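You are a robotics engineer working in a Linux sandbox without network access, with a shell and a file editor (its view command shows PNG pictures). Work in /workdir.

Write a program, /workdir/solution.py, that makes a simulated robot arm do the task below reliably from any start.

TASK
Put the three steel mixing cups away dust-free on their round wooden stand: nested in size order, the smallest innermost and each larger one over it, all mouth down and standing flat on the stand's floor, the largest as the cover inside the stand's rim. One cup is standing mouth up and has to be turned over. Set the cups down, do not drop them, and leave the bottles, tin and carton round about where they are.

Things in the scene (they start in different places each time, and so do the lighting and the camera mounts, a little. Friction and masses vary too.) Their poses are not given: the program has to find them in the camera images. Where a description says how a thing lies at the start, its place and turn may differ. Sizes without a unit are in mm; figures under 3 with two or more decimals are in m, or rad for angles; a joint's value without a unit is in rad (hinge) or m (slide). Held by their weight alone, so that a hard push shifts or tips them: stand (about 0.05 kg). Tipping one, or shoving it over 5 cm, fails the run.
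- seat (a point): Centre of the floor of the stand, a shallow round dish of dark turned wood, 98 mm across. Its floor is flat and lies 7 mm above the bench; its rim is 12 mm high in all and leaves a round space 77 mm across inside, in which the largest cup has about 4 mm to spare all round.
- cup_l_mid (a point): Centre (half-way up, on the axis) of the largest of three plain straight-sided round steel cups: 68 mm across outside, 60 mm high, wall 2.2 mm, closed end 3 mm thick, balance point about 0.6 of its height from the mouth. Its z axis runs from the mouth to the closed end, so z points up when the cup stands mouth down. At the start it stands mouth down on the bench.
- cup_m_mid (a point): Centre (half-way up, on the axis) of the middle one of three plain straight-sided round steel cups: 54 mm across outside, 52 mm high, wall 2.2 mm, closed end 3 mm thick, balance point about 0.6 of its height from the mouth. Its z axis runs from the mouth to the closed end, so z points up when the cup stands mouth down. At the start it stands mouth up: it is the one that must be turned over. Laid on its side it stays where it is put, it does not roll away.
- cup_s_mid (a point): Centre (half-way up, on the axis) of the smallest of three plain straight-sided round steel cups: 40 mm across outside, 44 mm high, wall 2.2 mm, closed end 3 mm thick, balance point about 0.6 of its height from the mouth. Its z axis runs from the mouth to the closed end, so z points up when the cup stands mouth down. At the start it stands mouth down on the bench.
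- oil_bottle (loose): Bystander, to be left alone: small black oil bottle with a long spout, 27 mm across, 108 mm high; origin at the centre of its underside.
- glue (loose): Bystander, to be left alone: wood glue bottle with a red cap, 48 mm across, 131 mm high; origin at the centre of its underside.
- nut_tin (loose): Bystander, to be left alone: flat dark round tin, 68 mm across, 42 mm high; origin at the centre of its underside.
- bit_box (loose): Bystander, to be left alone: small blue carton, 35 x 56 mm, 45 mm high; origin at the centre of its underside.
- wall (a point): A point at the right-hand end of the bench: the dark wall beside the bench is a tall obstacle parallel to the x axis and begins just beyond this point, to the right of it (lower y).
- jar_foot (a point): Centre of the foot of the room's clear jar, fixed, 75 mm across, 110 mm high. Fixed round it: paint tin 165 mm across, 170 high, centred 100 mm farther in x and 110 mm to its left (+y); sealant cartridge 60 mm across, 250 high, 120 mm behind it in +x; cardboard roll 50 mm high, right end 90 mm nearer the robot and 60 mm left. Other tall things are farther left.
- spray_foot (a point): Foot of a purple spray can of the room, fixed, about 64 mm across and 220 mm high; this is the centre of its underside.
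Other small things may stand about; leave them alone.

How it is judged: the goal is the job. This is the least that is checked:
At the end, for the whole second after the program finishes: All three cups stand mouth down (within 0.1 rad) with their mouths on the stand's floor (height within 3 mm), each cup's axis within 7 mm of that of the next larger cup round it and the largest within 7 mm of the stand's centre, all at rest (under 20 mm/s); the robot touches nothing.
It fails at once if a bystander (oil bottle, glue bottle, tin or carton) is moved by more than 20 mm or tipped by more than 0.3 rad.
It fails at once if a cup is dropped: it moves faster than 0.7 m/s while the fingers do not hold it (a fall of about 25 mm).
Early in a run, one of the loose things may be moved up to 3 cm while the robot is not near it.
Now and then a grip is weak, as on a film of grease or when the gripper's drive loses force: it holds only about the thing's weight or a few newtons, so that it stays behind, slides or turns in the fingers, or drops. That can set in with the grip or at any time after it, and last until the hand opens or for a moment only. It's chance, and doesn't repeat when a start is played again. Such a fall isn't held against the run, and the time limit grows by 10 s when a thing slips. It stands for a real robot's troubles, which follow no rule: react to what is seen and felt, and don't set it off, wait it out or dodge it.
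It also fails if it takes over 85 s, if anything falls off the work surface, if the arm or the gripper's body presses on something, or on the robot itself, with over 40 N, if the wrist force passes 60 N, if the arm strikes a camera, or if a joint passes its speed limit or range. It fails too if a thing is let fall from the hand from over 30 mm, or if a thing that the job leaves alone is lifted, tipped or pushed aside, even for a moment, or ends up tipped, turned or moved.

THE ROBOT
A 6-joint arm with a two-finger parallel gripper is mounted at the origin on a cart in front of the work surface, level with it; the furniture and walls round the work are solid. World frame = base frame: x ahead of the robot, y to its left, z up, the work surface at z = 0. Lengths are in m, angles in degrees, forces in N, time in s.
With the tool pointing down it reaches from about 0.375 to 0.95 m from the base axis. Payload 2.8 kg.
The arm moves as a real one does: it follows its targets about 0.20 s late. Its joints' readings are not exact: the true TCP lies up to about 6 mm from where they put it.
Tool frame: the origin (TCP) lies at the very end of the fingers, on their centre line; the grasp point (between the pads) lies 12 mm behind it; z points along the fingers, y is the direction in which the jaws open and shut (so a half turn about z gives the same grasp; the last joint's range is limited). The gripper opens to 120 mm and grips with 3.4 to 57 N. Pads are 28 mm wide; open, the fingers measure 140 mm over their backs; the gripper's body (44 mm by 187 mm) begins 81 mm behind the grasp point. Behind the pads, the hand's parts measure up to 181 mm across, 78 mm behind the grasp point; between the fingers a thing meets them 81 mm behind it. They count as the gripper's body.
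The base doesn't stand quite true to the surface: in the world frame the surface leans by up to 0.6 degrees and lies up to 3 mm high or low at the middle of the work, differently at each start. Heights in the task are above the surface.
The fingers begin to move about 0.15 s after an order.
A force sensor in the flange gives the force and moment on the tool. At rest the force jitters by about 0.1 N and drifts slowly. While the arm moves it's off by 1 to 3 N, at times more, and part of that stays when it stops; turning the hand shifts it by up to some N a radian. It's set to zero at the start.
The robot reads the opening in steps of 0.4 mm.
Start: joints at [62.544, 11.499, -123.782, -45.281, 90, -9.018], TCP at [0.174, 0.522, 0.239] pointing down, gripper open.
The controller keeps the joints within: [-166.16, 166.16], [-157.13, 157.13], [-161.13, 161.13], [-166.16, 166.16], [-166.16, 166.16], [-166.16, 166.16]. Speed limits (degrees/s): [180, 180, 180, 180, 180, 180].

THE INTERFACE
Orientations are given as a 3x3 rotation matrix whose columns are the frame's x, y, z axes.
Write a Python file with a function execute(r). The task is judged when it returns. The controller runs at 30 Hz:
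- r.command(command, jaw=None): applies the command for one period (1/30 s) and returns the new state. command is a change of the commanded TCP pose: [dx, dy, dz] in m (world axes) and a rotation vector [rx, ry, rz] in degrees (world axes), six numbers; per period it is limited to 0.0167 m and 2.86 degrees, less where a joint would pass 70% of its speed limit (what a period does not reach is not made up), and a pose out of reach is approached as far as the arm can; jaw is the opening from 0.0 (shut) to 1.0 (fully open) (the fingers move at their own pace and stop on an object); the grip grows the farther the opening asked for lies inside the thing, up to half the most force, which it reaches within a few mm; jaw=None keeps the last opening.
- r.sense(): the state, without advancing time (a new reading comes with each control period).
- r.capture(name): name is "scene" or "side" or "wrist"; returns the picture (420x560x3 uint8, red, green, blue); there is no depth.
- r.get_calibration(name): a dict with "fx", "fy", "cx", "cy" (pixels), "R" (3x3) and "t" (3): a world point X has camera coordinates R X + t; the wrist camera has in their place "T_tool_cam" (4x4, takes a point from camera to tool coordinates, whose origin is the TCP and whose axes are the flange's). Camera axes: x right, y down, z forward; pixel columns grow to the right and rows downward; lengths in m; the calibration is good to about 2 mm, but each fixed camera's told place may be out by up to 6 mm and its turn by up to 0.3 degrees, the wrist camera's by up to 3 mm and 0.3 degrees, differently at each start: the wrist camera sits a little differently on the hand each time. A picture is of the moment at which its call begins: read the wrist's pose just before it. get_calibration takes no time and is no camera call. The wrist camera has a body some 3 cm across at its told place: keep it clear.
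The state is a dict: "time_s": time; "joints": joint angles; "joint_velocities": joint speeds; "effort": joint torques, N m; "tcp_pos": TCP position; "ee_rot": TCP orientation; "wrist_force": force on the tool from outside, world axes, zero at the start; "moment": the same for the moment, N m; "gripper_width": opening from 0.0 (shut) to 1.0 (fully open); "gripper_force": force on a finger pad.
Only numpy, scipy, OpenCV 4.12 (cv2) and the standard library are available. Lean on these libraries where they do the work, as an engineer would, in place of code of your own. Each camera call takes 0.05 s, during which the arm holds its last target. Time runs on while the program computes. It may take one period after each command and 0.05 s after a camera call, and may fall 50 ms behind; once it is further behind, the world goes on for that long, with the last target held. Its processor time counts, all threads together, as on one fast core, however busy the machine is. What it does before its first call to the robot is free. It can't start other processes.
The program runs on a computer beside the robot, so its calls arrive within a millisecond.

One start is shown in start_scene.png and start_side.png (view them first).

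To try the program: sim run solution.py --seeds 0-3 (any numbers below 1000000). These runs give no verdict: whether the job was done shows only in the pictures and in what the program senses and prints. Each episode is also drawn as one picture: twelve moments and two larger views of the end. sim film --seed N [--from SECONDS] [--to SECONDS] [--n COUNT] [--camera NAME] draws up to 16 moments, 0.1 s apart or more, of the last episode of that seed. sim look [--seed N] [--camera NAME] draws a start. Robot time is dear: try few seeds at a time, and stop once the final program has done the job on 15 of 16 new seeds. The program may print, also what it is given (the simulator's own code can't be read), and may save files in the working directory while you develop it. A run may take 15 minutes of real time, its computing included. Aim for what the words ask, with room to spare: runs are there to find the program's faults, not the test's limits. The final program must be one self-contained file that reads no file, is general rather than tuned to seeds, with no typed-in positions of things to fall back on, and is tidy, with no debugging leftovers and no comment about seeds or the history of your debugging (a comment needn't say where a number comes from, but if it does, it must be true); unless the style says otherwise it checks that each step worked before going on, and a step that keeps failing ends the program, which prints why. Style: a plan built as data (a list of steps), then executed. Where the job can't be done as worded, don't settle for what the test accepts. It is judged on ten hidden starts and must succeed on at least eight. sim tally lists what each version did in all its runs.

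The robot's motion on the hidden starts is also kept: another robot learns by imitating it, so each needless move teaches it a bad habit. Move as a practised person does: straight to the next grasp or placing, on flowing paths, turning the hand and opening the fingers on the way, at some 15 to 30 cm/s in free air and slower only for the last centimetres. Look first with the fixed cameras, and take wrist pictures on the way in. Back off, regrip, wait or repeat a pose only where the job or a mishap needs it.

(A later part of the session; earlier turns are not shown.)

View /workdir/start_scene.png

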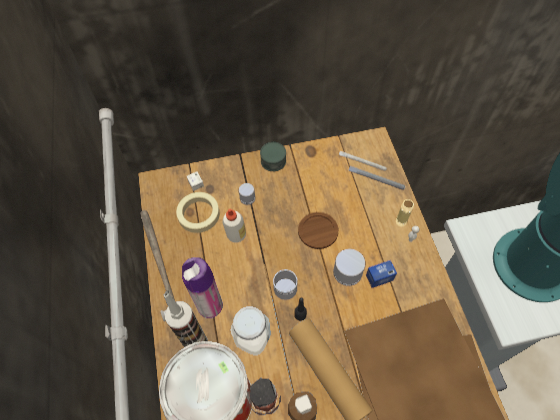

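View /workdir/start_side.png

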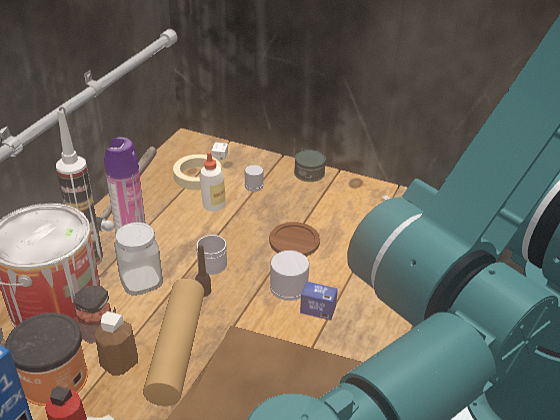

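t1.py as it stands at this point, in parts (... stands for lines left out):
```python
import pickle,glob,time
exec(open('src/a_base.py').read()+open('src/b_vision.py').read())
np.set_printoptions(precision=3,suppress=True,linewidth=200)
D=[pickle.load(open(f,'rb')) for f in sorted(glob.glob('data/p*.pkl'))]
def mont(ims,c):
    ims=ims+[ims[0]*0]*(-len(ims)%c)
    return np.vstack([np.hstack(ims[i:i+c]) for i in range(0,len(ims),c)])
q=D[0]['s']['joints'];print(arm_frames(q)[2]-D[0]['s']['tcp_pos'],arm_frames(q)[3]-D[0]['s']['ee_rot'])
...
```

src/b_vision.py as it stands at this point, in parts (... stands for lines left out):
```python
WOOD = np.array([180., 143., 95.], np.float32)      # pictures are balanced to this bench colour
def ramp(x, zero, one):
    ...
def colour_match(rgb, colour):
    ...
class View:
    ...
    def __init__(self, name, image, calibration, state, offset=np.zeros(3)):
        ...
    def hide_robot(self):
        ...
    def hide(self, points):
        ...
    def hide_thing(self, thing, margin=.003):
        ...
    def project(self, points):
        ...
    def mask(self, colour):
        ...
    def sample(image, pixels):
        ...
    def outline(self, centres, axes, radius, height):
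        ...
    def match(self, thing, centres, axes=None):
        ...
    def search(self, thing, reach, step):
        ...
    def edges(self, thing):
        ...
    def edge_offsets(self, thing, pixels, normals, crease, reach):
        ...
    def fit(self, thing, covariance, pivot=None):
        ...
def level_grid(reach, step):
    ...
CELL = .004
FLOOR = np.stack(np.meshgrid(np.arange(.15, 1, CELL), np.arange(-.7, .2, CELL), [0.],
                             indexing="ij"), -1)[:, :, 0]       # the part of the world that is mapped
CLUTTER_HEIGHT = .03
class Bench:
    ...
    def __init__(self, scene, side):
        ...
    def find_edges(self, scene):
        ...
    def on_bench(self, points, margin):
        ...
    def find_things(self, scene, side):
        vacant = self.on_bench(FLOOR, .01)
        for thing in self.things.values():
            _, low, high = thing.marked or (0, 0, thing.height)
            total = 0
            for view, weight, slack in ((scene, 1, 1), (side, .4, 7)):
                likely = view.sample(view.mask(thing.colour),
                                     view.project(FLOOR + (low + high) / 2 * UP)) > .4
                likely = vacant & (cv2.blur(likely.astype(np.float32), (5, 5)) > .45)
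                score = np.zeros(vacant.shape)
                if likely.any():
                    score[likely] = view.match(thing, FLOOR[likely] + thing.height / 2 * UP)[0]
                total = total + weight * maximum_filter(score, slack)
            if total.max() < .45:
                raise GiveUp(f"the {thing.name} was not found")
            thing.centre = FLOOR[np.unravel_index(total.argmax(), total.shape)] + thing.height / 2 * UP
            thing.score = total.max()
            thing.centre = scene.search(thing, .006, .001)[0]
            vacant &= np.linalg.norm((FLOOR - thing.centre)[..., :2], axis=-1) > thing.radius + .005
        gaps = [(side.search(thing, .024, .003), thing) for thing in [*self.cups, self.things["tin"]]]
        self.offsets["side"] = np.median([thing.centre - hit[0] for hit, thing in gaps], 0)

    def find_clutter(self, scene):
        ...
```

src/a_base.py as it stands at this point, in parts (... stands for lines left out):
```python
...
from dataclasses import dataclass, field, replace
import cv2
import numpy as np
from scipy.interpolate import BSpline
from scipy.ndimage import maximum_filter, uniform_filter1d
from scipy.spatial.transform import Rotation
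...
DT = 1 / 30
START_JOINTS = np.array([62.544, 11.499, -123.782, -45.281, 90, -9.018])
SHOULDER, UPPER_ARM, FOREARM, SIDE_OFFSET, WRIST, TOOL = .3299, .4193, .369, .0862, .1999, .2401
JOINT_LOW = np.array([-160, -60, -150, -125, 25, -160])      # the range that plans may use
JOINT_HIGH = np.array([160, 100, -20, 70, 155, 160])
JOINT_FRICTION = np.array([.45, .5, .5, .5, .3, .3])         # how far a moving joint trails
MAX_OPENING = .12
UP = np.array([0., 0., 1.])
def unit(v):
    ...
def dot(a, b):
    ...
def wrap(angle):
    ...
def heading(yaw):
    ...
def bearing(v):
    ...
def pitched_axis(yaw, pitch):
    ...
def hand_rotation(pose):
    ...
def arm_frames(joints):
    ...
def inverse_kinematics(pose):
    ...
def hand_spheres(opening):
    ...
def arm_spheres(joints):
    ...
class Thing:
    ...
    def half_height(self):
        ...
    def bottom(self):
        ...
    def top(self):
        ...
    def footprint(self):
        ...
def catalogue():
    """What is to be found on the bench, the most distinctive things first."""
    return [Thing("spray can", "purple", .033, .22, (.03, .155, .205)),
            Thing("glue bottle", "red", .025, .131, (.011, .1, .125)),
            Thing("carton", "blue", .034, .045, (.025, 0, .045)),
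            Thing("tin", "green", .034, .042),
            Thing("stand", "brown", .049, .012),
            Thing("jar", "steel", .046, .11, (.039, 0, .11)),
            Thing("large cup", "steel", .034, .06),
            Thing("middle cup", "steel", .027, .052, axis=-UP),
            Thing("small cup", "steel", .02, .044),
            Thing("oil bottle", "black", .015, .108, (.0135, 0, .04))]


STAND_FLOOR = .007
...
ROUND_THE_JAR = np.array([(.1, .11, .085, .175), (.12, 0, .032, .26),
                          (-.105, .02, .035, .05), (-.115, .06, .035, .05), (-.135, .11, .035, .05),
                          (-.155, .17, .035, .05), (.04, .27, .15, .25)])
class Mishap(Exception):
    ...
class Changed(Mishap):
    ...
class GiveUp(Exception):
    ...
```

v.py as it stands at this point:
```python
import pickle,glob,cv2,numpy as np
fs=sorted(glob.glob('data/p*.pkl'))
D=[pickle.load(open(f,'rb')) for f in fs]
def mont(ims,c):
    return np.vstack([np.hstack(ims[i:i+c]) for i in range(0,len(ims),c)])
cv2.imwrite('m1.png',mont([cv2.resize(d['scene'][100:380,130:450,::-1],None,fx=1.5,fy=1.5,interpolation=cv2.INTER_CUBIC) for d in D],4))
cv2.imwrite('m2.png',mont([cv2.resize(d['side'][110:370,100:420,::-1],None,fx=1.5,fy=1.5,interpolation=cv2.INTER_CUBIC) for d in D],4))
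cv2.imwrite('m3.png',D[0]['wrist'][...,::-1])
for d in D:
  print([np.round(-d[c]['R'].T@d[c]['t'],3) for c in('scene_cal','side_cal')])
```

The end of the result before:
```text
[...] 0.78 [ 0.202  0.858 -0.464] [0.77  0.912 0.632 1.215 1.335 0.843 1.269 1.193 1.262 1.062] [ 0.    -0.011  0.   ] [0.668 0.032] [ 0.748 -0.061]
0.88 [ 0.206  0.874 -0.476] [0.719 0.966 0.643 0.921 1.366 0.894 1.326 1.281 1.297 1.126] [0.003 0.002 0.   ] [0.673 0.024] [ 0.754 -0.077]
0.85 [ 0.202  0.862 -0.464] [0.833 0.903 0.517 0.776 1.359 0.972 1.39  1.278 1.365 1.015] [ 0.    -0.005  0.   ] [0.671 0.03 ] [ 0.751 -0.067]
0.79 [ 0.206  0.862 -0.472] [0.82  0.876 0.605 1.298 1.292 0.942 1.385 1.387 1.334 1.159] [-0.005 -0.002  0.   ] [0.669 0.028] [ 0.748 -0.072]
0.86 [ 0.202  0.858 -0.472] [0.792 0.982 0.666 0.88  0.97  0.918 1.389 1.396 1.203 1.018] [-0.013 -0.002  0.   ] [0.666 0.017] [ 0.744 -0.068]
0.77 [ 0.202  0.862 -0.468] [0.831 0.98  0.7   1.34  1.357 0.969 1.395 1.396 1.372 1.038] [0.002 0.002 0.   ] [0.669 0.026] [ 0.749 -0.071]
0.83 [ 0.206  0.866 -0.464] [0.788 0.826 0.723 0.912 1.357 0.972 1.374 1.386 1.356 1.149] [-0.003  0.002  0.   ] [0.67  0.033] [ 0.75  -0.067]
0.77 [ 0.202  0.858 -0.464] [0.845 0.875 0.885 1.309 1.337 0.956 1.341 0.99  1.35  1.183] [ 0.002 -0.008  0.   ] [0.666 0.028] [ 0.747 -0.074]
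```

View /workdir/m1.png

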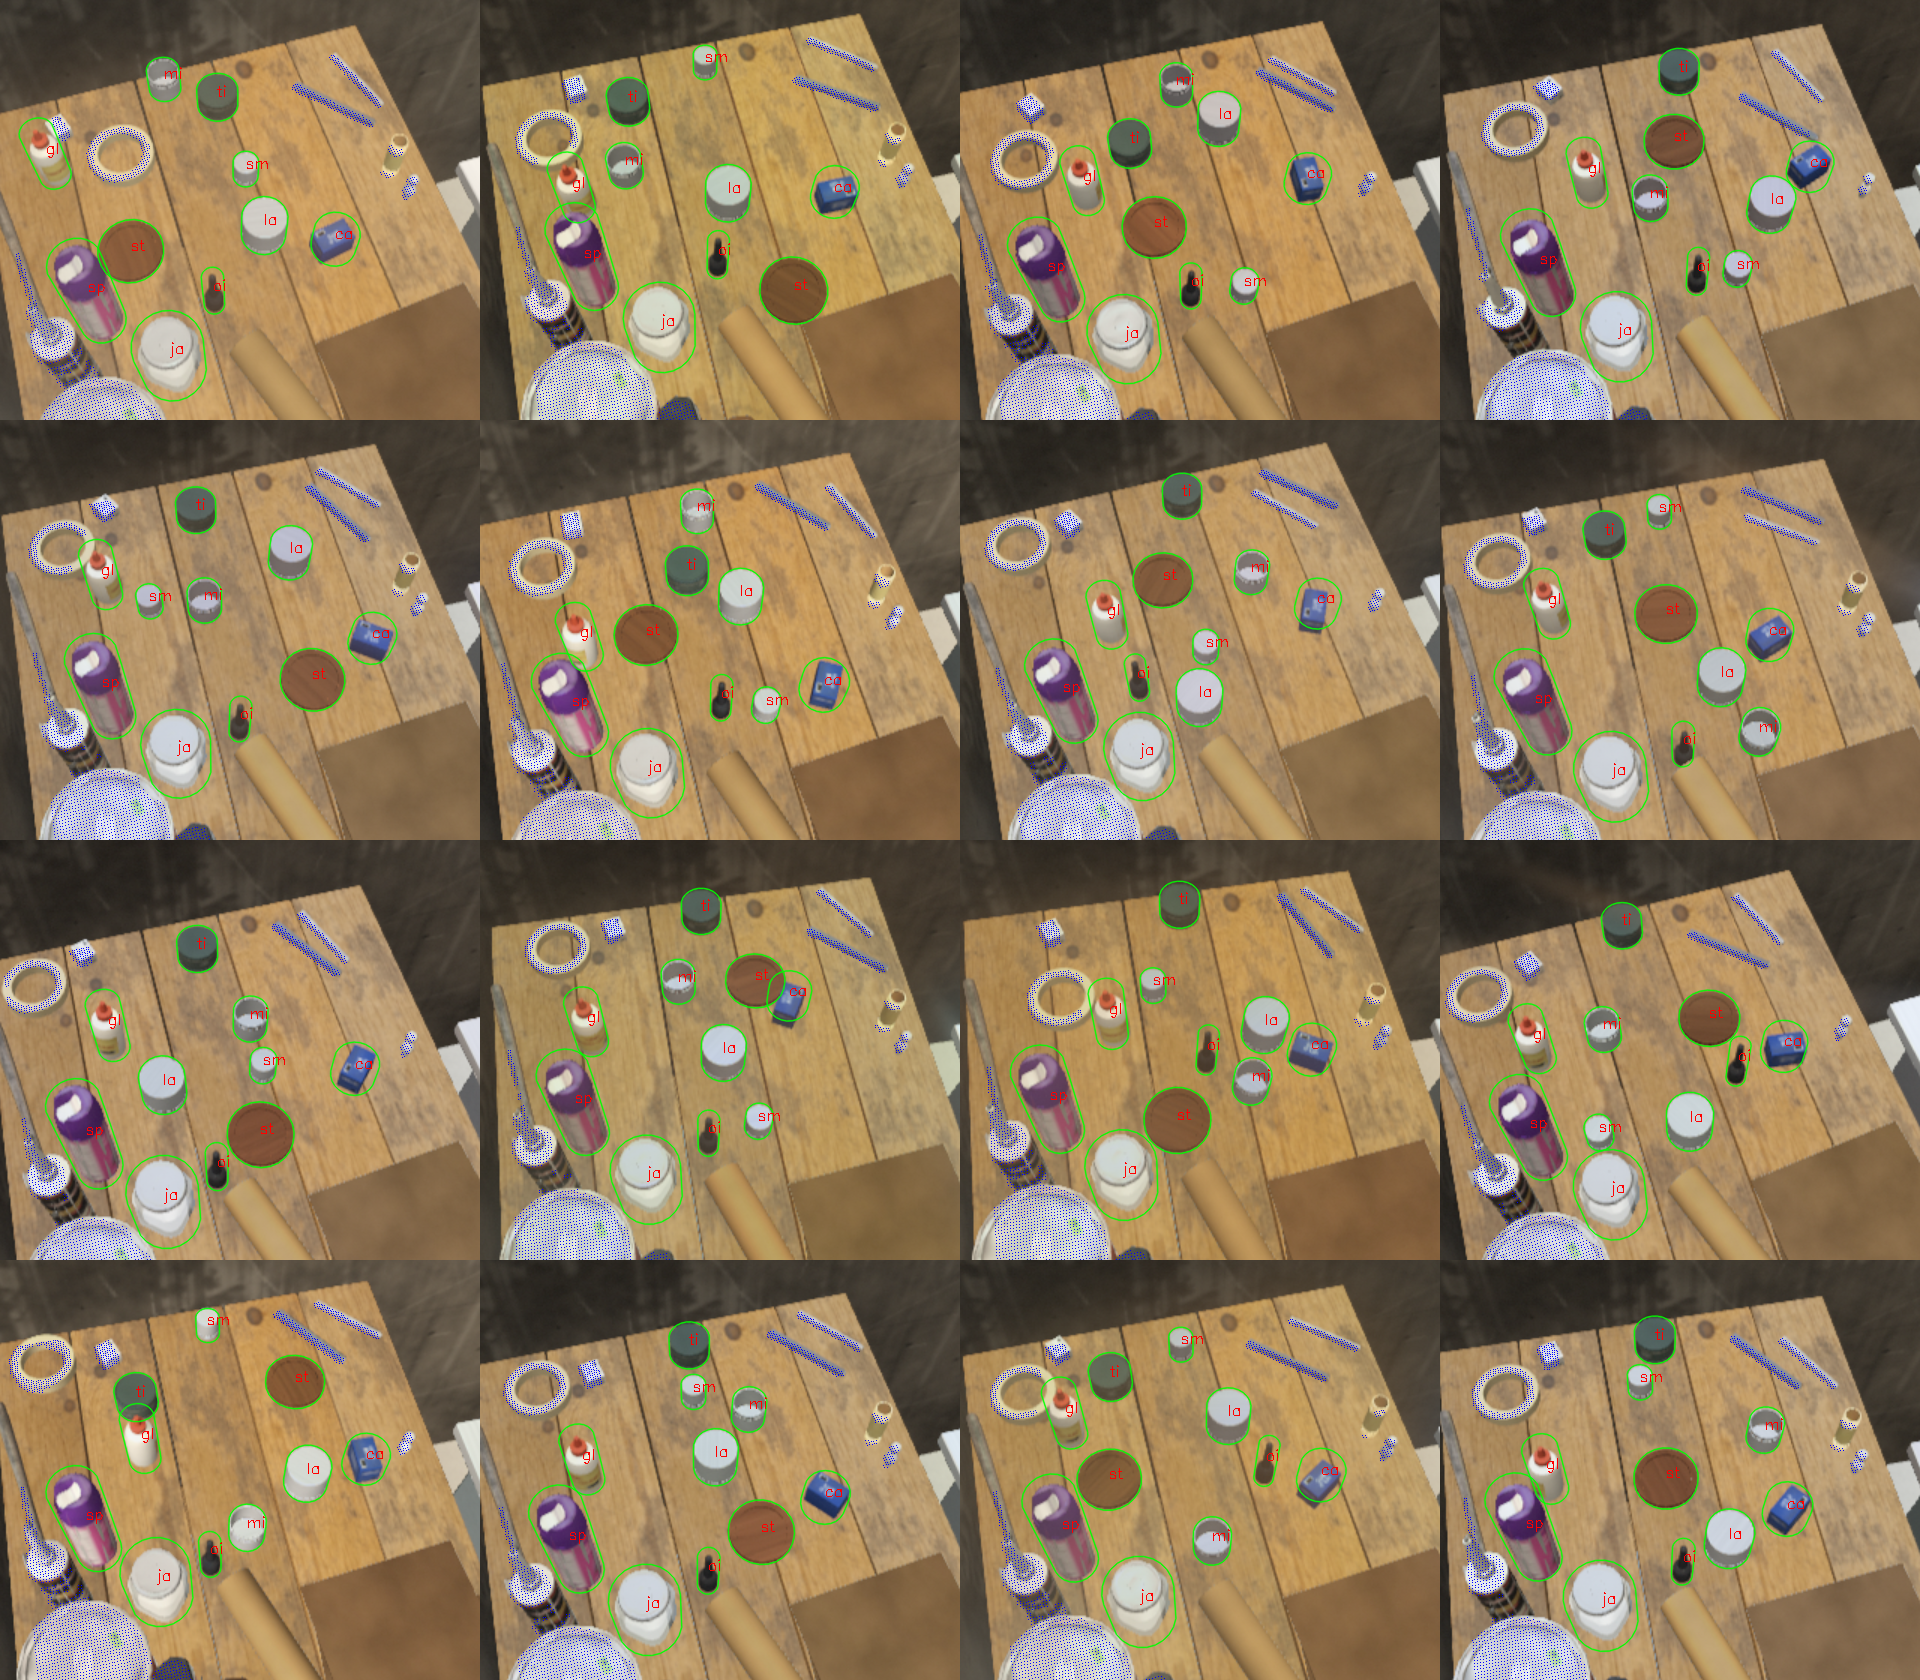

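```bash
cd /workdir; python3 - <<'E'
s=open('src/b_vision.py').read()
s=s.replace("""                score = np.zeros(vacant.shape)
""","""                if thing.radius > .03:
                    likely[::2] = likely[:, ::2] = False
                score = np.zeros(vacant.shape)
""").replace("total.max() < .45","total.max() < .3").replace("scene.search(thing, .006, .001)","scene.search(thing, .009, .0015)").replace("side.search(thing, .024, .003)","side.search(thing, .024, .004)")
open('src/b_vision.py','w').write(s)
s=open('src/a_base.py').read()
s=s.replace('(.025, 0, .045)','(.027, 0, .045)')
open('src/a_base.py','w').write(s)
E
cat >> src/b_vision.py <<'E'
    def shift(self, gap):
        """Move the whole map, and the fixed cameras with it, by a level offset."""
        gap = gap * [1, 1, 0]
        for thing in self.things.values():
            thing.centre = thing.centre + gap
        for name in ("scene", "side"):
            self.offsets[name] = self.offsets[name] + gap
        self.near, self.far, self.right = self.near + gap[0], self.far + gap[0], self.right + gap[1]
        self.clutter_origin += gap[:2]

    def track(self, views, skip):
        """Look whether a loose thing has been moved; returns those that have."""
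        moved = []
        for thing in self.things.values():
            if thing.name in ("jar", "spray can") or thing in skip or thing in self.nested:
                continue
            if thing is self.stand and self.nested:
                continue
            for view in views:
                near, score, seen = view.search(thing, .006, .003)
                if seen < .6:
                    continue
                if score < .75:
                    centre, better, seen = view.search(thing, .04, .004)
                    if (better > max(score + .2, .45) and seen > .6
                            and np.linalg.norm(centre - thing.centre) > .008):
                        thing.centre = centre
                        moved.append(thing)
                break
        return moved

    def clutter_distance(self, points):
        cells = np.rint((points[..., :2] - self.clutter_origin) / CELL).astype(int)
        return self.clutter[np.clip(cells[..., 0], 0, self.clutter.shape[0] - 1),
                            np.clip(cells[..., 1], 0, self.clutter.shape[1] - 1)]

    def seat(self, cup):
        """Where the centre of a cup belongs: on the stand's floor, midway between the stand's
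        centre and the cup that it has to go over."""
        centre = self.stand.centre.copy()
        if self.nested:
            share = .5 if cup is self.cups[-1] else .75
            centre += share * (self.nested[-1].centre - centre)
        centre[2] = self.stand.bottom + STAND_FLOOR + cup.height / 2
        return centre

E
cat > src/c_plan.py <<'E'

# ---------------------------------------------------------------- planning

YAWS = np.arange(-180., 180, 15)
TILTS = np.array([-60., -45, -30, -15, 0, 15, 30, 45, 60])
FINGER_GAP = .011           # between each pad and the cup when the jaws are open for it
WALL_GAP = .02              # between the bench's edges and the walls
LEAST_CLEARANCE, GOOD_CLEARANCE = .005, .028
SPEED, TURN_SPEED, JOINT_SPEED, ACCELERATION = .28, 75., 100., .7
PLAIN_DEPTH, TURNING_DEPTH = .003, .007     # how far the fingertips reach past a cup's centre
# Pitches in which a cup may rest on the bench on its way to the stand, shortest ways first.
ROUTES = [(), (90,), (0,), (90, 0), (180, 90), (90, 90), (180, 90, 0)]


def opening_for(cup):
    return 2 * (cup.radius + FINGER_GAP)


def grasp_pose(centre, yaw, tilt, depth):
    tcp = centre - depth * pitched_axis(yaw, tilt)
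    return np.concatenate([tcp, np.stack([yaw, tilt], -1)], -1)


def pitch_of(axis, yaw):
    return np.degrees(np.arctan2(-dot(axis, heading(yaw)), axis[2]))


def usable_yaw(yaw, point):
    """The equivalent yaw that lies within the last joint's turn about the arm's heading."""
    arm = bearing(point) - 9
    return arm + wrap(yaw - arm)


class Obstacles:
    """Clearance of the robot from the given things and from the room."""

    def __init__(self, bench, things):
        self.bench = bench
        jar = bench.things["jar"].centre
        self.left = jar[1] + .16
        self.columns = np.vstack([[row for thing in things for row in thing.footprint()],
                                  ROUND_THE_JAR + [jar[0], jar[1], 0, 0]]).astype(np.float32)

    def room(self, points):
        """Level distance from points to the nearest thing, whatever its height."""
        gaps = np.linalg.norm(points[:, None, :2] - self.columns[:, :2], axis=-1) - self.columns[:, 2]
        return np.minimum(gaps.min(1), self.bench.clutter_distance(points))

    def clearance(self, poses, opening, load=np.zeros((0, 4))):
        """Least gap for each hand pose, -1 if the arm cannot take it.  load: spheres that cover
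        a held cup, in the tool frame."""
        joints = inverse_kinematics(poses)
        usable = ((joints > JOINT_LOW) & (joints < JOINT_HIGH)).all(1)
        result = np.full(len(poses), -1.)
        if not usable.any():
            return result
        poses, bench = poses[usable], self.bench
        hand = np.vstack([hand_spheres(opening), load])
        links, link_radii = arm_spheres(joints[usable])
        points = np.concatenate([poses[:, None, :3] + hand[:, :3] @ hand_rotation(poses).swapaxes(1, 2),
                                 links], 1).astype(np.float32)
        radii = np.r_[hand[:, 3], link_radii].astype(np.float32)
        x, y, z = np.ascontiguousarray(np.moveaxis(points, -1, 0))
        floor = np.r_[np.where(hand[:, 2] < -.08, .015, -1), np.full(len(link_radii), .07)]
        gap = np.minimum.reduce([z - floor, y - bench.right + WALL_GAP, bench.far + WALL_GAP - x,
                                 np.maximum(self.left - y, z - .13)]).astype(np.float32)
        shapes = [(bench.clutter_distance(points), CLUTTER_HEIGHT)]
        shapes += [(np.sqrt((x - cx) ** 2 + (y - cy) ** 2) - radius, top)
                   for cx, cy, radius, top in self.columns]
        for beside, top in shapes:
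            gap = np.minimum(gap, np.sqrt(np.maximum(beside, 0) ** 2 + np.maximum(z - top, 0) ** 2))
        result[usable] = (gap - radii).min(1)
        return result


@dataclass
class Step:
    """One entry of the plan."""
    action: str                 # "pick", "place" or "leave"
    cup: Thing
    yaw: float = 0.
    tilt: float = 0.
    pitch: float = 0.           # of the cup, when it is picked or placed
    depth: float = 0.
    spot: np.ndarray = None     # place on the bench to put it; None is the stand

    def __str__(self):
        where = "" if self.action != "place" else " on the " + ("stand" if self.spot is None else "bench")
        return f"{self.action} the {self.cup.name}{where}"


@dataclass
class Options:
    """The ways to do one step, as parallel arrays, each with the best way to get to it."""
    step: Step
    centre: np.ndarray
    pose: np.ndarray
    pitch: np.ndarray
    rest: np.ndarray            # equal where the cup rests in the same way
    penalty: np.ndarray
    cost: np.ndarray = None
    source: np.ndarray = None
    before: "Options" = None

    @property
    def grip(self):
        """Equal where the cup sits in the hand in the same way."""
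        return np.rint((self.pitch - self.pose[:, 4]) / 15).astype(int) % 24

    def after(self, before, action, cup, depth):
        """These options as the step that follows another; costs are rough seconds."""
        if action == "place":
            keys = before.grip, self.grip
        elif before.step.cup is cup:
            keys = before.rest, self.rest
        else:
            keys = np.zeros(len(before.pose)), np.zeros(len(self.pose))
        live = np.flatnonzero(np.isfinite(before.cost))
        i, j = np.nonzero(keys[0][live, None] == keys[1])
        i = live[i]
        change = self.pose[j] - before.pose[i]
        travel = np.linalg.norm(change[:, :3], axis=1) / SPEED
        turn = np.linalg.norm(change[:, 3:], axis=1) / TURN_SPEED
        total = before.cost[i] + np.hypot(travel, turn) + .3 * turn + self.penalty[j] + 2
        cost, source = np.full(len(self.pose), np.inf), np.zeros(len(self.pose), int)
        np.minimum.at(cost, j, total)
        best = total == cost[j]
        source[j[best]] = i[best]
        return replace(self, step=replace(self.step, action=action, cup=cup, depth=depth),
                       cost=cost, source=source, before=before)


def hand_options(obstacles, cup, centres, pitches, depth, yaws=YAWS, swing=False):
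    """Clear hand poses on a cup that rests at any of the centres.  pitches: for each yaw, the
    pitch or pitches it may have.  swing: the hand must also be free to turn upright there."""
    place, turn, tilt = np.meshgrid(np.arange(len(centres)), np.arange(len(yaws)), TILTS, indexing="ij")
    poses = grasp_pose(centres[place], usable_yaw(yaws[turn], centres[place]), tilt, depth)
    gap = obstacles.clearance(poses.reshape(-1, 5), opening_for(cup)).reshape(tilt.shape)
    if swing:
        upright = len(TILTS) // 2
        for half in (gap[..., upright:], gap[..., upright::-1]):
            np.minimum.accumulate(half, -1, out=half)
    penalty = (4 * ramp(gap, GOOD_CLEARANCE, LEAST_CLEARANCE) ** 2 + .5 * ramp(gap, .06, GOOD_CLEARANCE)
               + .6 * abs(tilt) / 45 + 1.2 * (abs(tilt) > 50) + .4 * (tilt != 0))
    clear = gap > LEAST_CLEARANCE
    pitches = np.broadcast_to(pitches, (len(pitches), len(yaws)))
    count = len(pitches)
    rest = [(place * len(yaws) + turn) * count + k if swing else place for k in range(count)]
    return Options(Step("", cup), np.tile(centres[place[clear]], (count, 1)),
                   np.tile(poses[clear], (count, 1)), pitches[:, turn[clear]].ravel(),
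                   np.concatenate([key[clear] for key in rest]), np.tile(penalty[clear], count))


def free_spots(bench, obstacles, cup):
    """Roomy places on the bench, not far off the cup's way to the stand."""
    spots = FLOOR[::7, ::7].reshape(-1, 3)
    reach = np.linalg.norm(spots, axis=1)
    spots = spots[bench.on_bench(spots, .1) & (reach > .42) & (reach < .78)
                  & (spots[:, 1] < bench.things["jar"].centre[1] - .02)]
    room = obstacles.room(spots) - np.hypot(cup.radius, cup.height / 2)
    detour = sum(np.linalg.norm((spots - end.centre)[:, :2], axis=1) for end in (cup, bench.stand))
    order = np.argsort(detour - 6 * np.minimum(room, .05))
    return spots[order[room[order] > .012][:30]]


def plan_cup(bench, cup, others, start, held):
    """The options for setting one cup on the stand, linked back to start."""
    obstacles = Obstacles(bench, others)
    by_the_stand = Obstacles(bench, [t for t in others if np.linalg.norm(
        (t.centre - bench.stand.centre)[:2]) > .01])
    upright = abs(cup.axis[2]) > .995
    yaws = YAWS if upright else bearing(cup.axis) + np.array([0., 180.])
    pitches = pitch_of(np.sign(cup.axis[2]) * UP if upright else cup.axis, yaws)[None]
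    depth = PLAIN_DEPTH if upright and cup.axis[2] > 0 else TURNING_DEPTH
    if not held:
        start = hand_options(obstacles, cup, cup.centre[None], pitches, depth, yaws).after(
            start, "pick", cup, depth)
    seat = hand_options(by_the_stand, cup, bench.seat(cup)[None], [[0.]], depth)
    seat.penalty += .8 * (seat.pose[:, 4] > 0)      # from there the held cup hides the stand
    rests, best = {}, None
    for route in ROUTES:
        if best is not None and best.cost.min() < start.cost.min() + 6 * len(route) + 9:
            break
        options = start
        for pitch in route:
            if pitch not in rests:
                lying = pitch == 90
                spots = free_spots(bench, obstacles, cup)
                centres = spots + (bench.level + (cup.radius if lying else cup.height / 2)) * UP
                rests[pitch] = hand_options(obstacles, cup, centres, [[90.], [-90.]] if lying
                                            else [[float(pitch)]], depth, swing=lying)
                rests[pitch].step.spot = True
                rests[pitch].penalty += 1.5 * ramp(obstacles.room(rests[pitch].centre), .085, .05)
            options = rests[pitch].after(options, "place", cup, depth)
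            options = rests[pitch].after(options, "pick", cup, depth)
        options = seat.after(options, "place", cup, depth)
        if options.cost.min(initial=np.inf) < (np.inf if best is None else best.cost.min()):
            best = options
    if best is None:
        raise GiveUp(f"there is no room to bring the {cup.name} to the stand")
    return best


def make_plan(bench, pose, grip):
    """The steps that finish the job from the present hand pose and grip (None: empty hand)."""
    pitch = pose[4] + (grip.pitch if grip else 0)
    options = Options(Step("", grip.cup if grip else None), pose[None, :3], pose[None],
                      np.array([pitch]), np.zeros(1), np.zeros(1), cost=np.zeros(1))
    things = list(bench.things.values())
    for cup in bench.cups[len(bench.nested):]:
        things.remove(cup)
        options = plan_cup(bench, cup, things, options, grip is not None and grip.cup is cup)
        things.append(replace(cup, centre=bench.seat(cup), axis=UP))
    steps, k = [Step("leave", bench.cups[-1])], options.cost.argmin()
    while options.before is not None:
        steps.insert(0, replace(options.step, yaw=options.pose[k, 3], tilt=options.pose[k, 4],
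                                pitch=options.pitch[k],
                                spot=options.centre[k] if options.step.spot else None))
        options, k = options.before, options.source[k]
    return steps


def raised(pose, height):
    return pose + [0, 0, height, 0, 0]


ARCH = BSpline.design_matrix(np.linspace(0, 1, 61), [0] * 4 + [1 / 3, 2 / 3] + [1] * 4, 3).toarray()


def arch(obstacles, start, end, opening, load=np.zeros((0, 4))):
    """The shortest of a family of smooth curves from start to end, coming down on it from
    above, that keeps clear of everything."""
    way = end - start
    aside = unit(np.cross(UP, way[:3])) * max(np.linalg.norm(way[:2]), .2)
    low = max(end[2], min(start[2], end[2] + .03))
    curves = []
    for top in low + np.array([.015, .035, .06, .09, .13, .18, .25]):
        for bulge in (0, -.15, .15, -.3, .3):
            points = start + np.array([0, 0, .3, .7, 1, 1])[:, None] * way
            points[2:4, :3] += bulge * aside
            points[1:5, 2] = np.maximum(points[1:5, 2], top)
            curves.append(ARCH @ points)
    curves.sort(key=lambda curve: np.linalg.norm(np.diff(curve[:, :3], axis=0), axis=1).sum())
    spare = []
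    for batch in np.split(np.array(curves)[:, ::2], 5):
        gap = obstacles.clearance(batch.reshape(-1, 5), opening, load).reshape(len(batch), -1)
        wanted = np.full(gap.shape, .022)
        for k in (0, -1):
            away = np.linalg.norm(batch[..., :3] - batch[:, [k], :3], axis=-1)
            wanted = np.minimum(wanted, np.maximum(gap[:, [k]], 0) - .003 + .15 * away)
        spare.extend((gap - wanted)[:, 1:].min(1))
        if max(spare) > 0:
            return curves[np.argmax(np.array(spare) > 0)]
    if max(spare) < -.012:
        raise GiveUp("there is no clear way for the hand")
    return curves[np.argmax(spare)]


class Path:
    """Hand poses along a line, with the speed allowed on it.  Turning counts as length."""

    def __init__(self, poses, slow=lambda left: SPEED):
        steps = np.diff(poses, axis=0) * np.repeat([1, SPEED / TURN_SPEED], (3, 2))
        joints = abs(np.diff(inverse_kinematics(poses), axis=0)).max(1) * SPEED / JOINT_SPEED
        along = np.r_[0, np.cumsum(np.maximum(np.linalg.norm(steps, axis=1), joints) + 1e-9)]
        self.length = along[-1]
        self.along, step = np.linspace(0, self.length, max(int(self.length / .002), 8), retstep=True)
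        self.poses = np.stack([np.interp(self.along, along, p) for p in poses.T], 1)
        direction = uniform_filter1d(np.gradient(self.poses[:, :3], step, axis=0), 7, axis=0)
        bend = np.linalg.norm(np.gradient(direction, step, axis=0), axis=1)
        limit = np.minimum(np.sqrt(ACCELERATION / (bend + 1e-6)), slow(self.length - self.along))
        limit[-1] = .01
        braking = np.minimum(limit, SPEED) ** 2 + 2 * ACCELERATION * self.along
        self.speeds = np.sqrt(np.minimum.accumulate(braking[::-1])[::-1] - 2 * ACCELERATION * self.along)

    def pose(self, along):
        return np.array([np.interp(along, self.along, p) for p in self.poses.T])

E
cat > t2.py <<'E'
import pickle,glob,time,sys
exec(''.join(open('src/'+f).read() for f in('a_base.py','b_vision.py','c_plan.py')))
np.set_printoptions(precision=3,suppress=True,linewidth=200)
D=[pickle.load(open(f,'rb')) for f in sorted(glob.glob('data/p*.pkl'))]
for n,d in enumerate(D):
    t=time.time()
    b=Bench(*[View(n,d[n],d[n+'_cal'],d['s']) for n in('scene','side')]);t1=time.time()
    try: P=make_plan(b,np.array([.174,.522,.239,71.56,0]),None)
    except GiveUp as e: print(n,e);continue
    t2=time.time()
    out=[];pos={c:c.centre for c in b.cups}
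    for s in P[:-1]:
        if s.action=='place': s.cup.centre=b.seat(s.cup) if s.spot is None else s.spot
        ob=Obstacles(b,[x for x in b.things.values() if np.linalg.norm((x.centre-s.cup.centre)[:2])>.01])
        g=ob.clearance(grasp_pose(s.cup.centre,s.yaw,s.tilt,s.depth)[None],opening_for(s.cup))[0]
        out.append('%s%s(%d,%d|%d)'%(s.action[:2],s.cup.name[0].upper(),s.yaw,s.tilt,g*1e3))
    print(n,'%.2f %.2f'%(t1-t,t2-t1),' '.join(out))
E
python3 t2.py
```

```text
0 0.92 0.42 piS(-90,0|59) plS(-105,0|42) piM(-120,45|10) plM(-135,-45|36) piM(-135,45|39) plM(-135,-45|30) piL(-165,0|29) plL(-150,0|39)
1 0.61 0.23 piS(89,0|30) plS(89,0|26) piM(45,45|25) plM(-135,-45|42) piM(-135,45|26) plM(-120,-45|25) piL(-135,0|65) plL(-165,0|47)
2 0.54 0.19 piS(14,0|35) plS(-15,0|29) piM(29,-45|13) plM(90,45|26) piM(90,-45|25) plM(45,45|35) piL(90,0|57) plL(105,0|42)
3 0.48 0.63 piS(15,0|22) plS(29,0|59) piM(45,45|19) plM(-105,-45|27) piM(-105,30|27) plM(-135,-60|9) piL(-135,0|52) plL(-135,0|65)
4 0.56 0.22 piS(-29,0|24) plS(-45,0|35) piM(-105,45|33) plM(-105,-45|21) piM(-105,45|46) plM(-75,-45|27) piL(-120,0|72) plL(-135,0|52)
5 0.58 0.24 piS(0,0|26) plS(14,0|35) piM(60,-45|28) plM(44,45|42) piM(44,-45|11) plM(45,45|21) piL(-15,0|34) plL(0,0|44)
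6 0.54 0.28 piS(75,0|28) plS(74,0|47) piM(74,-45|24) plM(60,45|39) piM(60,-45|30) plM(44,45|53) piL(89,0|11) plL(74,0|47)
7 0.52 0.19 piS(75,0|24) plS(89,0|53) piM(105,-30|24) plM(45,60|17) piM(45,-45|22) plM(44,45|51) piL(45,0|42) plL(44,0|71)
8 0.49 0.24 piS(75,0|39) plS(60,0|45) piM(60,-45|30) plM(44,45|55) piM(44,-45|33) plM(60,45|44) piL(75,0|27) plL(60,0|48)
9 0.52 0.19 piS(14,0|41) plS(-45,0|24) piM(30,45|22) plM(75,-45|18) piM(75,45|24) plM(-45,-45|28) piL(-60,0|55) plL(-45,0|33)
10 0.50 1.20 piS(-105,0|32) plS(-105,0|36) piM(-90,45|20) plM(-150,-45|29) piM(-150,45|23) plM(-135,-45|40) piM(-120,0|53) plM(-105,0|36) piL(-29,0|30) plL(-105,0|39)
11 0.54 0.22 piS(44,30|21) plS(45,30|54) piM(44,45|38) plM(74,-45|30) piM(74,45|27) plM(0,-45|41) piL(60,0|53) plL(90,0|55)
12 0.61 0.97 piS(74,0|24) plS(60,0|39) piM(60,45|10) plM(60,-45|12) piM(60,45|27) plM(15,-45|42) piL(14,0|51) plL(30,0|50)
13 0.49 0.21 piS(60,0|23) plS(44,0|49) piM(30,45|52) plM(15,-45|28) piM(15,45|32) plM(-90,-45|21) piL(-105,0|51) plL(-135,0|46)
14 0.52 0.90 piS(90,0|51) plS(104,0|26) piM(104,60|15) plM(-105,-30|26) piM(-105,45|18) plM(-75,-45|23) piM(-105,0|41) plM(-90,0|42) piL(-90,0|64) plL(-90,0|42)
15 0.54 0.25 piS(59,0|43) plS(59,0|57) piM(60,45|45) plM(29,-45|36) piM(29,45|51) plM(-105,-45|55) piL(-135,0|37) plL(-135,0|72)
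```

```bash
cd /workdir; cat > src/d_run.py <<'E'

# ---------------------------------------------------------------- moving

class Arm:
    """Sends hand poses to the robot and keeps the recent readings."""

    def __init__(self, robot):
        self.robot = robot
        self.state = robot.sense()
        self.joints = START_JOINTS
        self.sent = arm_frames(START_JOINTS)[2:4]
        self.pose = np.r_[self.sent[0], START_JOINTS[0] - START_JOINTS[5], 0]
        self.lead = np.zeros(6)
        self.opening = MAX_OPENING
        self.forces = []
        self.path, self.along, self.speed = None, 0., 0.
        self.shift, self.wanted_shift = np.zeros(5), np.zeros(5)

    @property
    def width(self):
        return self.state["gripper_width"] * MAX_OPENING

    @property
    def left(self):
        """Length of path still to go."""
        return self.path.length - self.along

    def actual(self):
        """The hand pose that the joints report."""
        rot = self.state["ee_rot"]
        yaw = self.pose[3] + wrap(bearing(rot[:, 1]) + 90 - self.pose[3])
        return np.r_[self.state["tcp_pos"], yaw, pitch_of(-rot[:, 2], yaw)]

    def send(self, pose):
        """Command a pose for one period, leading each moving joint by what friction holds back."""
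        joints = inverse_kinematics(pose)
        self.lead += .5 * (JOINT_FRICTION * np.tanh((joints - self.joints) / DT / 1.2) - self.lead)
        self.pose, self.joints = pose, joints
        tcp, rot = arm_frames(joints + self.lead)[2:4]
        move, turn = tcp - self.sent[0], Rotation.from_matrix(rot @ self.sent[1].T).as_rotvec(degrees=True)
        share = 1 / max(1, np.linalg.norm(move) / .016, np.linalg.norm(turn) / 2.8)
        self.sent = (self.sent[0] + share * move,
                     Rotation.from_rotvec(share * turn, degrees=True).as_matrix() @ self.sent[1])
        self.state = self.robot.command(share * np.r_[move, turn], self.opening / MAX_OPENING)
        self.forces.append(self.state["wrist_force"])

    def hold(self, seconds, until=lambda: False):
        for _ in range(round(seconds / DT)):
            if until():
                return True
            self.send(self.pose)
        return until()

    def advance(self, limit=SPEED):
        """Go one period farther along the path, easing in any correction of its goal."""
        self.speed = min(np.interp(self.along, self.path.along, self.path.speeds),
                         np.clip(limit, self.speed - 2 * ACCELERATION * DT, self.speed + ACCELERATION * DT))
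        self.along = min(self.along + self.speed * DT, self.path.length)
        most = np.array([.05, .05, .05, 15, 15]) * DT
        self.shift += np.clip(self.wanted_shift - self.shift, -most, most)
        self.send(self.path.pose(self.along) + self.shift)

    def begin(self, path):
        self.path, self.along, self.speed = path, 0., 0.
        self.shift, self.wanted_shift = np.zeros(5), np.zeros(5)

    def run(self, path):
        self.begin(path)
        while self.left > 0:
            self.advance()

    def brake(self):
        while self.path is not None and self.left > 0 and self.speed > 0:
            self.advance(0)

    def stop_dead(self):
        """Stay where the hand really is, rather than finish the move it is trailing."""
        self.speed = 0.
        self.joints = inverse_kinematics(self.actual())
        self.lead[:] = 0
        self.send(self.actual())

    def pushed_up(self):
        """How much the upward force on the hand has just grown."""
        lifts = np.array(self.forces[-14:])[:, 2]
        return lifts[-2:].mean() - np.median(lifts[:-4])


@dataclass
class Grip:
    """How a cup sits in the hand."""
    cup: Thing
    centre: np.ndarray          # in the tool frame
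    pitch: float                # the cup's pitch less the hand's tilt
    width: float
    covariance: np.ndarray = field(default_factory=lambda: np.eye(3) * .004 ** 2)

    def cup_at(self, tcp, rot):
        return replace(self.cup, centre=tcp + rot @ self.centre, axis=rot @ self.axis)

    @property
    def axis(self):
        pitch = np.radians(self.pitch)
        return np.array([-np.sin(pitch), 0, -np.cos(pitch)])

    def spheres(self):
        across = np.cross(self.axis, [0, 1, 0])
        rim = heading(np.arange(0., 360, 45)) @ [across, [0, 1, 0], self.axis] * self.cup.radius
        points = np.vstack([self.centre + end * self.cup.height * self.axis + rim for end in (-.5, .5)])
        return np.c_[points, np.full(len(points), .002)]

    def hand_pose(self, centre, yaw, pitch):
        """The hand pose that brings the cup to a centre and pitch."""
        pose = np.r_[centre, yaw, wrap(pitch - self.pitch)]
        pose[:3] -= hand_rotation(pose) @ self.centre
        return pose


# ---------------------------------------------------------------- the job

SQUEEZE = .008              # the jaws are asked to close this far inside the cup
TOUCH_FORCE = 3.
GOOD_FIT = .6
MOST_MISHAPS = 6


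class Job:
    def __init__(self, robot):
        self.robot = robot
        self.arm = Arm(robot)
        self.offsets = {}
        self.bench = Bench(self.look("scene"), self.look("side"))
        self.offsets = self.bench.offsets
        self.grip = None
        self.aligned = False

    def look(self, name):
        state = self.robot.sense()
        return View(name, self.robot.capture(name), self.robot.get_calibration(name), state,
                    self.offsets.get(name, np.zeros(3)))

    def run(self):
        mishaps = 0
        while True:
            plan = make_plan(self.bench, self.arm.pose, self.grip)
            try:
                for step in plan:
                    getattr(self, step.action)(step)
                return
            except Mishap as mishap:
                print(f"{step}: {mishap}")
                self.arm.brake()
                mishaps += 1
                if mishaps > MOST_MISHAPS:
                    raise GiveUp(f"the step '{step}' keeps failing: {mishap}") from None
                if not isinstance(mishap, Changed):
                    self.recover(step.cup)

    def recover(self, cup):
        raise GiveUp("no recovery")

    def things_but(self, *left_out):
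        return [thing for thing in self.bench.things.values() if thing not in left_out]

    def exit_pose(self):
        """Straight above the hand, where the open fingers are clear of what lies between them."""
        pose = self.arm.pose
        tops = [cup.top for cup in self.bench.cups if np.linalg.norm((cup.centre - pose[:3])[:2]) < .07]
        return raised(pose, max(0, max(tops, default=-1) + fingertip_sag(pose) + .008 - pose[2]))

    def check_map(self, wrist, skip):
        """Make sure that nothing has been moved since the plan was made."""
        scene = self.look("scene")
        if self.grip:
            scene.hide_thing(self.grip.cup)
        moved = self.bench.track([scene, wrist] if self.aligned else [scene], skip)
        if moved:
            raise Changed("moved: " + ", ".join(thing.name for thing in moved))

    def locate(self, view, thing, covariance, pivot=None):
        """Refine a thing's pose from a wrist picture; returns the new covariance, or None if
        the thing is not seen well."""
        guess = replace(thing)
        for other in self.things_but(thing, self.bench.stand, *self.bench.nested):
            if np.linalg.norm(other.centre - view.eye) < np.linalg.norm(thing.centre - view.eye):
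                view.hide_thing(other)
        if covariance[0, 0] > .004 ** 2:
            guess.centre, score, seen = view.search(thing, .021, .003)
            if seen < .45 or score < .5:
                return None
        fitted, covariance, agreement = view.fit(guess, covariance, pivot)
        if agreement < GOOD_FIT:
            return None
        gap = fitted.centre - thing.centre
        if not self.aligned:
            self.bench.shift(gap)
            self.bench.level += gap[2]
            for other in self.bench.things.values():
                other.centre[2] += gap[2]
            self.aligned = True
        thing.centre, thing.axis = fitted.centre, fitted.axis
        return covariance + np.eye(3) * .001 ** 2

    def pick(self, step):
        arm, cup, opening = self.arm, step.cup, opening_for(step.cup)
        lying = abs(cup.axis[2]) < .5

        def goal():
            yaw = step.yaw + (wrap(2 * (bearing(cup.axis) - step.yaw)) / 2 if lying else 0)
            return grasp_pose(cup.centre, yaw, step.tilt, step.depth)

        end = goal()
        in_place = np.linalg.norm(arm.pose[:3] - end[:3]) < .025 and abs(arm.pose[3] - end[3]) < 15
        if in_place:
            tilts = np.linspace(arm.pose[4], end[4], 30)
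            poses = grasp_pose(cup.centre, np.full(30, end[3]), tilts, step.depth)
            poses += np.linspace(1, 0, 30)[:, None] * (arm.pose - poses[0])
            arm.begin(Path(poses))
            rise, pictures = 0, [.12, .04]
        else:
            start, rise = self.exit_pose(), cup.top + fingertip_sag(end) + .012 - end[2]
            obstacles = Obstacles(self.bench, self.things_but())
            curve = arch(obstacles, start, raised(end, rise), max(opening, min(arm.opening, .09)))
            arm.begin(Path(np.vstack([arm.pose, curve, end]),
                           lambda left: np.interp(left, [rise / 2, rise + .06], [.08, SPEED])))
            pictures = [rise + .14, rise + .06, rise + .005]
        clear_of_last = 0 if in_place else start[2] - arm.pose[2]
        covariance, fixes, checked = np.eye(3) * .008 ** 2, 0, in_place
        while arm.left > 0:
            if arm.along >= clear_of_last:
                arm.opening = opening
            if pictures and arm.left <= pictures[0]:
                pictures = [left for left in pictures if left < arm.left - .02]
                view = self.look("wrist")
                if not checked:
                    self.check_map(view, ())
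                    checked = True
                refined = self.locate(view, cup, covariance, UP if lying else None)
                if refined is not None:
                    covariance, fixes = refined, fixes + 1
                    arm.wanted_shift = goal() - end
                if not pictures and not fixes:
                    raise Mishap("the cup is not where it was expected")
            arm.advance()
            if arm.left < rise and arm.pushed_up() > 2 * TOUCH_FORCE:
                arm.stop_dead()
                raise Mishap("the fingers met something")
        arm.hold(.4, lambda: np.linalg.norm(arm.state["tcp_pos"] - arm.pose[:3]) < .005)
        arm.opening = 2 * cup.radius - SQUEEZE
        closed = arm.hold(1, lambda: arm.state["gripper_force"] > 1 and arm.width < 2 * cup.radius + .003)
        arm.hold(.1)
        if not closed or arm.width < 2 * cup.radius - .004:
            raise Mishap(f"the jaws closed to {arm.width * 1000:.0f} mm")
        pose = arm.actual()
        self.grip = Grip(cup, (cup.centre - pose[:3]) @ hand_rotation(pose),
                         wrap(pitch_of(cup.axis, pose[3]) - pose[4]), arm.width)

    def watch_grip(self, view):
        """Measure how the cup sits in the hand."""
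        grip, tcp, rot = self.grip, view.state["tcp_pos"], view.state["ee_rot"]
        fitted, covariance, agreement = view.fit(grip.cup_at(tcp, rot), rot @ grip.covariance @ rot.T, rot[:, 1])
        if agreement < GOOD_FIT:
            raise Mishap("the cup has slipped in the fingers")
        axis = fitted.axis @ rot
        grip.centre = (fitted.centre - tcp) @ rot
        grip.pitch = np.degrees(np.arctan2(-axis[0], -axis[2]))
        grip.covariance = rot.T @ covariance @ rot + np.eye(3) * .002 ** 2
        grip.cup.centre, grip.cup.axis = fitted.centre, fitted.axis
        view.hide_thing(fitted)

    def place(self, step):
        arm, bench, cup, grip = self.arm, self.bench, step.cup, self.grip
        on_stand = step.spot is None
        below = [bench.stand, *bench.nested] if on_stand else []

        def goal():
            return grip.hand_pose(bench.seat(cup) if on_stand else step.spot, step.yaw, step.pitch)

        end = goal()
        depth = max(thing.top for thing in below) - bench.stand.bottom - STAND_FLOOR if below else 0
        rise = depth + .016
        held = grip.cup_at(arm.pose[:3], hand_rotation(arm.pose))
        start = raised(arm.pose, max(0, bench.level + .018 - held.bottom))
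        curve = arch(Obstacles(bench, self.things_but(cup)), start, raised(end, rise),
                     opening_for(cup), grip.spheres())
        spare = .01
        arm.begin(Path(np.vstack([arm.pose, curve, raised(end, -spare)]), lambda left: np.interp(
            left - spare, [.008, .018, depth + .019, rise + .07], [.025, .05, .05, SPEED])))
        pictures = [rise + spare + left for left in ((.13, .06, 0) if on_stand else (.02,))]
        first_look = arm.path.length - .045
        covariance, fixes, checked = np.eye(3) * .005 ** 2, 0, not on_stand
        touched = False
        while arm.left > 0 and not touched:
            if arm.width < grip.width - .003:
                raise Mishap("the cup has left the fingers")
            due = pictures and arm.left <= pictures[0]
            if due or arm.left <= first_look:
                view = self.look("wrist")
                self.watch_grip(view)
                first_look = -1
                if due:
                    pictures = [left for left in pictures if left < arm.left - .02]
                if due and on_stand:
                    if not checked:
                        self.check_map(view, (cup,))
                        checked = True
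                    before = bench.stand.centre
                    for inner in bench.nested[-1:]:
                        view.hide_thing(inner)
                    refined = self.locate(view, bench.stand, covariance)
                    if refined is not None:
                        covariance, fixes = refined, fixes + 1
                        for inner in bench.nested:
                            inner.centre = inner.centre + bench.stand.centre - before
                    if not pictures and not fixes:
                        raise Mishap("the stand is not where it was expected")
                arm.wanted_shift = goal() - end
            arm.advance()
            touched = arm.left < rise + spare - .008 and arm.pushed_up() > TOUCH_FORCE
        arm.stop_dead()
        high = arm.pose[2] - goal()[2]
        print("high", high, touched, arm.pose - goal())
        if high > .008:
            raise Mishap(f"the cup met something {high * 1000:.0f} mm above its place")
        arm.hold(.1)
        down = grip.cup_at(arm.state["tcp_pos"], arm.state["ee_rot"])
        cup.centre, cup.axis = down.centre, pitched_axis(step.yaw, step.pitch)
        arm.opening = opening_for(cup)
        arm.hold(.6, lambda: arm.width > 2 * cup.radius + .008)
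        self.grip = None
        if on_stand:
            bench.nested.append(cup)

    def leave(self, step):
        arm = self.arm
        arm.run(Path(np.array([arm.pose, raised(self.exit_pose(), .04)])))
        arm.hold(.3)
        view = self.look("wrist")
        for thing in (step.cup, self.bench.stand):
            self.locate(view, thing, np.eye(3) * .003 ** 2)
            view.hide_thing(thing)
        print("final", step.cup.centre - self.bench.stand.centre)


def fingertip_sag(pose):
    """How far the fingertips' lower corners lie below the TCP."""
    return .014 * abs(np.sin(np.radians(pose[4])))


def execute(r):
    try:
        Job(r).run()
    except GiveUp as reason:
        print("Stopped:", reason)
E
cat > src/z_debug.py <<'E'

import pickle, os, time, traceback, builtins
np.set_printoptions(precision=4, suppress=True, linewidth=200)
LOG={'ticks':[],'pics':[],'fits':[],'txt':[]}
_T=[0]
def print(*a):
    s='%.2f '%_T[0]+' '.join(str(x) for x in a); LOG['txt'].append(s)
    if not str(a[0]).startswith('#'): builtins.print(s)
class Rec:
    def __init__(s,r): s.r=r
    def sense(s):
        st=s.r.sense(); _T[0]=st['time_s']; return st
    def get_calibration(s,n): return s.r.get_calibration(n)
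    def capture(s,n):
        st=s.r.sense(); im=s.r.capture(n); LOG['pics'].append((n,im,s.r.get_calibration(n),st)); return im
    def command(s,c,j=None):
        st=s.r.command(c,j); _T[0]=st['time_s']; LOG['ticks'].append((ARM[0].pose.copy(),j,st,ARM[0].lead.copy())); return st
ARM=[None]
_ai=Arm.__init__
def _a(s,r): _ai(s,r); ARM[0]=s
Arm.__init__=_a
_fit=View.fit
def fit(s,thing,cov,*a,**k):
    o=_fit(s,thing,cov,*a,**k)
    LOG['fits'].append((len(LOG['pics'])-1 if s.name==LOG['pics'][-1][0] else max(i for i,p in enumerate(LOG['pics']) if p[0]==s.name),thing.name,thing.centre.copy(),thing.axis.copy(),o[0].centre.copy(),o[0].axis.copy(),o[2],np.packbits(s.free)))
    print('#  fit',thing.name,o[0].centre,'d',((o[0].centre-thing.centre)*1e3).round(1),'da %.1f'%np.degrees(np.linalg.norm(o[0].axis-thing.axis)),'sd',(np.sqrt(np.diag(o[1]))*1e3).round(1),'q %.2f'%o[2])
    return o
View.fit=fit
_mp=make_plan
def make_plan(*a):
    p=_mp(*a); print('plan',' '.join('%s%s(%d,%d)'%(s.action[:2],s.cup.name[0].upper(),s.yaw,s.tilt) for s in p)); return p
for _n in ('pick','place','leave'):
    def _w(f):
        def g(s,step): print('#',step); return f(s,step)
        return g
    setattr(Job,_n,_w(getattr(Job,_n)))
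_ex=execute
def execute(r):
    try: _ex(Rec(r))
    except Exception: builtins.print(traceback.format_exc())
    im=LOG['pics'][0][2]; tag='%04d'%(abs(im['t'][0]*1e7+im['t'][1]*1e6)%10000)
    builtins.print('log',tag)
    pickle.dump(LOG,open('logs/%s.pkl'%tag,'wb')); open('logs/%s.txt'%tag,'w').write('\n'.join(LOG['txt'])+'\n')
E
mkdir -p logs; cat > build.sh <<'E'
cat src/a_base.py src/b_vision.py src/c_plan.py src/d_run.py > solution.py
cat solution.py src/z_debug.py > dbg.py
E
cat > show.py <<'E'
import sys,pickle
exec(open('solution.py').read())
L=pickle.load(open('logs/%s.pkl'%sys.argv[1],'rb'))
t0,t1=map(float,sys.argv[2:4]) if len(sys.argv)>2 else (0,999)
cat={t.name:t for t in catalogue()};ims=[]
for i,(n,im,cal,st) in enumerate(L['pics']):
    if (n!='wrist' and len(sys.argv)<5) or not t0<=st['time_s']<=t1: continue
    v=View(n,im,cal,st);o=im[...,::-1].copy()
    for k,name,c0,a0,c,a,q,free in L['fits']:
        if k!=i: continue
        free=np.unpackbits(free).reshape(420,560)
        for u in v.project(v.edges(replace(cat[name],centre=c,axis=a))[0]):
            x,y=np.rint(u).astype(int)
            if 0<=x<560 and 0<=y<420: cv2.circle(o,(int(x),int(y)),1,((0,255,0) if q>.6 else (0,0,255)) if free[y,x] else (255,0,0),-1)
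    cv2.putText(o,'%.2f'%st['time_s'],(5,410),0,.7,(0,255,255),2);ims.append(o)
c=5 if len(ims)>12 else 3;ims+=[ims[0]*0]*(-len(ims)%c)
m=np.vstack([np.hstack(ims[i:i+c]) for i in range(0,len(ims),c)])
cv2.imwrite('m1.png',cv2.resize(m,None,fx=2000/m.shape[1],fy=2000/m.shape[1],interpolation=cv2.INTER_AREA) if m.shape[1]>2000 else m)
E
sh build.sh; sim run dbg.py --seeds 1; cat logs/*.txt
```

```text
seed 1: ran (15.83 s, 0.47 s of it while the program computed)
  peaks (forces smoothed over 0.04 s; joint_speed as a share of its limit): {'wrist_N': 29.04, 'joint_speed': 0.22}
  printed:
    0.05 plan piS(89,0) plS(89,0) piM(45,45) plM(-135,-45) piM(-135,45) plM(-120,-45) piL(-135,0) plL(-165,0) leL(0,0)
    4.04 pick the small cup: moved: large cup
    4.33 plan piS(89,0) plS(89,0) piM(60,45) plM(30,-45) piM(30,45) plM(-120,-45) piL(-150,0) plL(-165,0) leL(0,0)
    10.02 high -0.002161959775873929 True [ 0.0031 -0.0005 -0.0022  0.03   -0.1028]
    14.37 place the middle cup on the bench: the cup has left the fingers
    14.53 Stopped: no recovery
    log 3154
seed 1 drawn, picture: /workdir/pics/film_18_1.png
1 run
0.05 plan piS(89,0) plS(89,0) piM(45,45) plM(-135,-45) piM(-135,45) plM(-120,-45) piL(-135,0) plL(-165,0) leL(0,0)
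0.05 # pick the small cup
4.04 pick the small cup: moved: large cup
4.33 plan piS(89,0) plS(89,0) piM(60,45) plM(30,-45) piM(30,45) plM(-120,-45) piL(-150,0) plL(-165,0) leL(0,0)
4.33 # pick the small cup
4.97 #  fit small cup [ 0.4966 -0.4177  0.0191] d [-0.1 -3.2 -2.9] da 0.0 sd [0.3 1.1 2.4] q 0.96
5.42 #  fit small cup [ 0.4967 -0.418   0.0134] d [ 0.1 -0.3 -5.8] da 0.0 sd [0.2 0.4 1.2] q 0.92
6.43 # place the small cup on the stand
6.80 #  fit small cup [ 0.49   -0.4109  0.0261] d [-1.3  0.1  0.7] da 1.3 sd [0.2 0.6 2.3] q 1.00
8.15 #  fit small cup [ 0.4742 -0.1391  0.11  ] d [-0.   0.1  0.2] da 0.0 sd [0.3 0.9 2.8] q 0.92
8.20 #  fit stand [0.4638 0.0017 0.0029] d [ 0.9  0.9 -0.2] da 0.0 sd [0.3 0.2 1.4] q 1.00
8.48 #  fit small cup [ 0.4693 -0.0684  0.1083] d [ 0.2 -0.5  0.3] da 0.0 sd [0.3 0.9 3. ] q 1.00
8.48 #  fit stand [0.4639 0.0006 0.0027] d [ 0.1 -1.1 -0.1] da 0.0 sd [0.2 0.2 0.5] q 0.98
9.03 #  fit small cup [0.4645 0.0019 0.0607] d [0.  0.1 0.1] da 0.1 sd [0.4 0.9 3.1] q 1.00
9.03 #  fit stand [ 0.4641 -0.0003  0.0032] d [ 0.2 -0.9  0.5] da 0.0 sd [0.2 0.2 0.9] q 1.00
10.02 high -0.002161959775873929 True [ 0.0031 -0.0005 -0.0022  0.03   -0.1028]
10.35 # pick the middle cup
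11.97 #  fit middle cup [ 0.6688 -0.2472  0.0174] d [ 3.9 -0.2 -5.7] da 0.0 sd [0.6 0.2 0.9] q 1.00
12.28 #  fit middle cup [ 0.6679 -0.2464  0.0176] d [-0.9  0.8  0.2] da 0.0 sd [0.6 0.2 1.1] q 1.00
12.63 #  fit middle cup [ 0.667  -0.246   0.0182] d [-0.9  0.3  0.6] da 0.0 sd [0.3 0.5 1.2] q 0.93
13.82 # place the middle cup on the bench
14.18 #  fit middle cup [ 0.6625 -0.2444  0.0292] d [ 0.  -2.4 -3.1] da 9.3 sd [1.3 2.  3.3] q 0.60
14.37 place the middle cup on the bench: the cup has left the fingers
14.53 Stopped: no recovery
```

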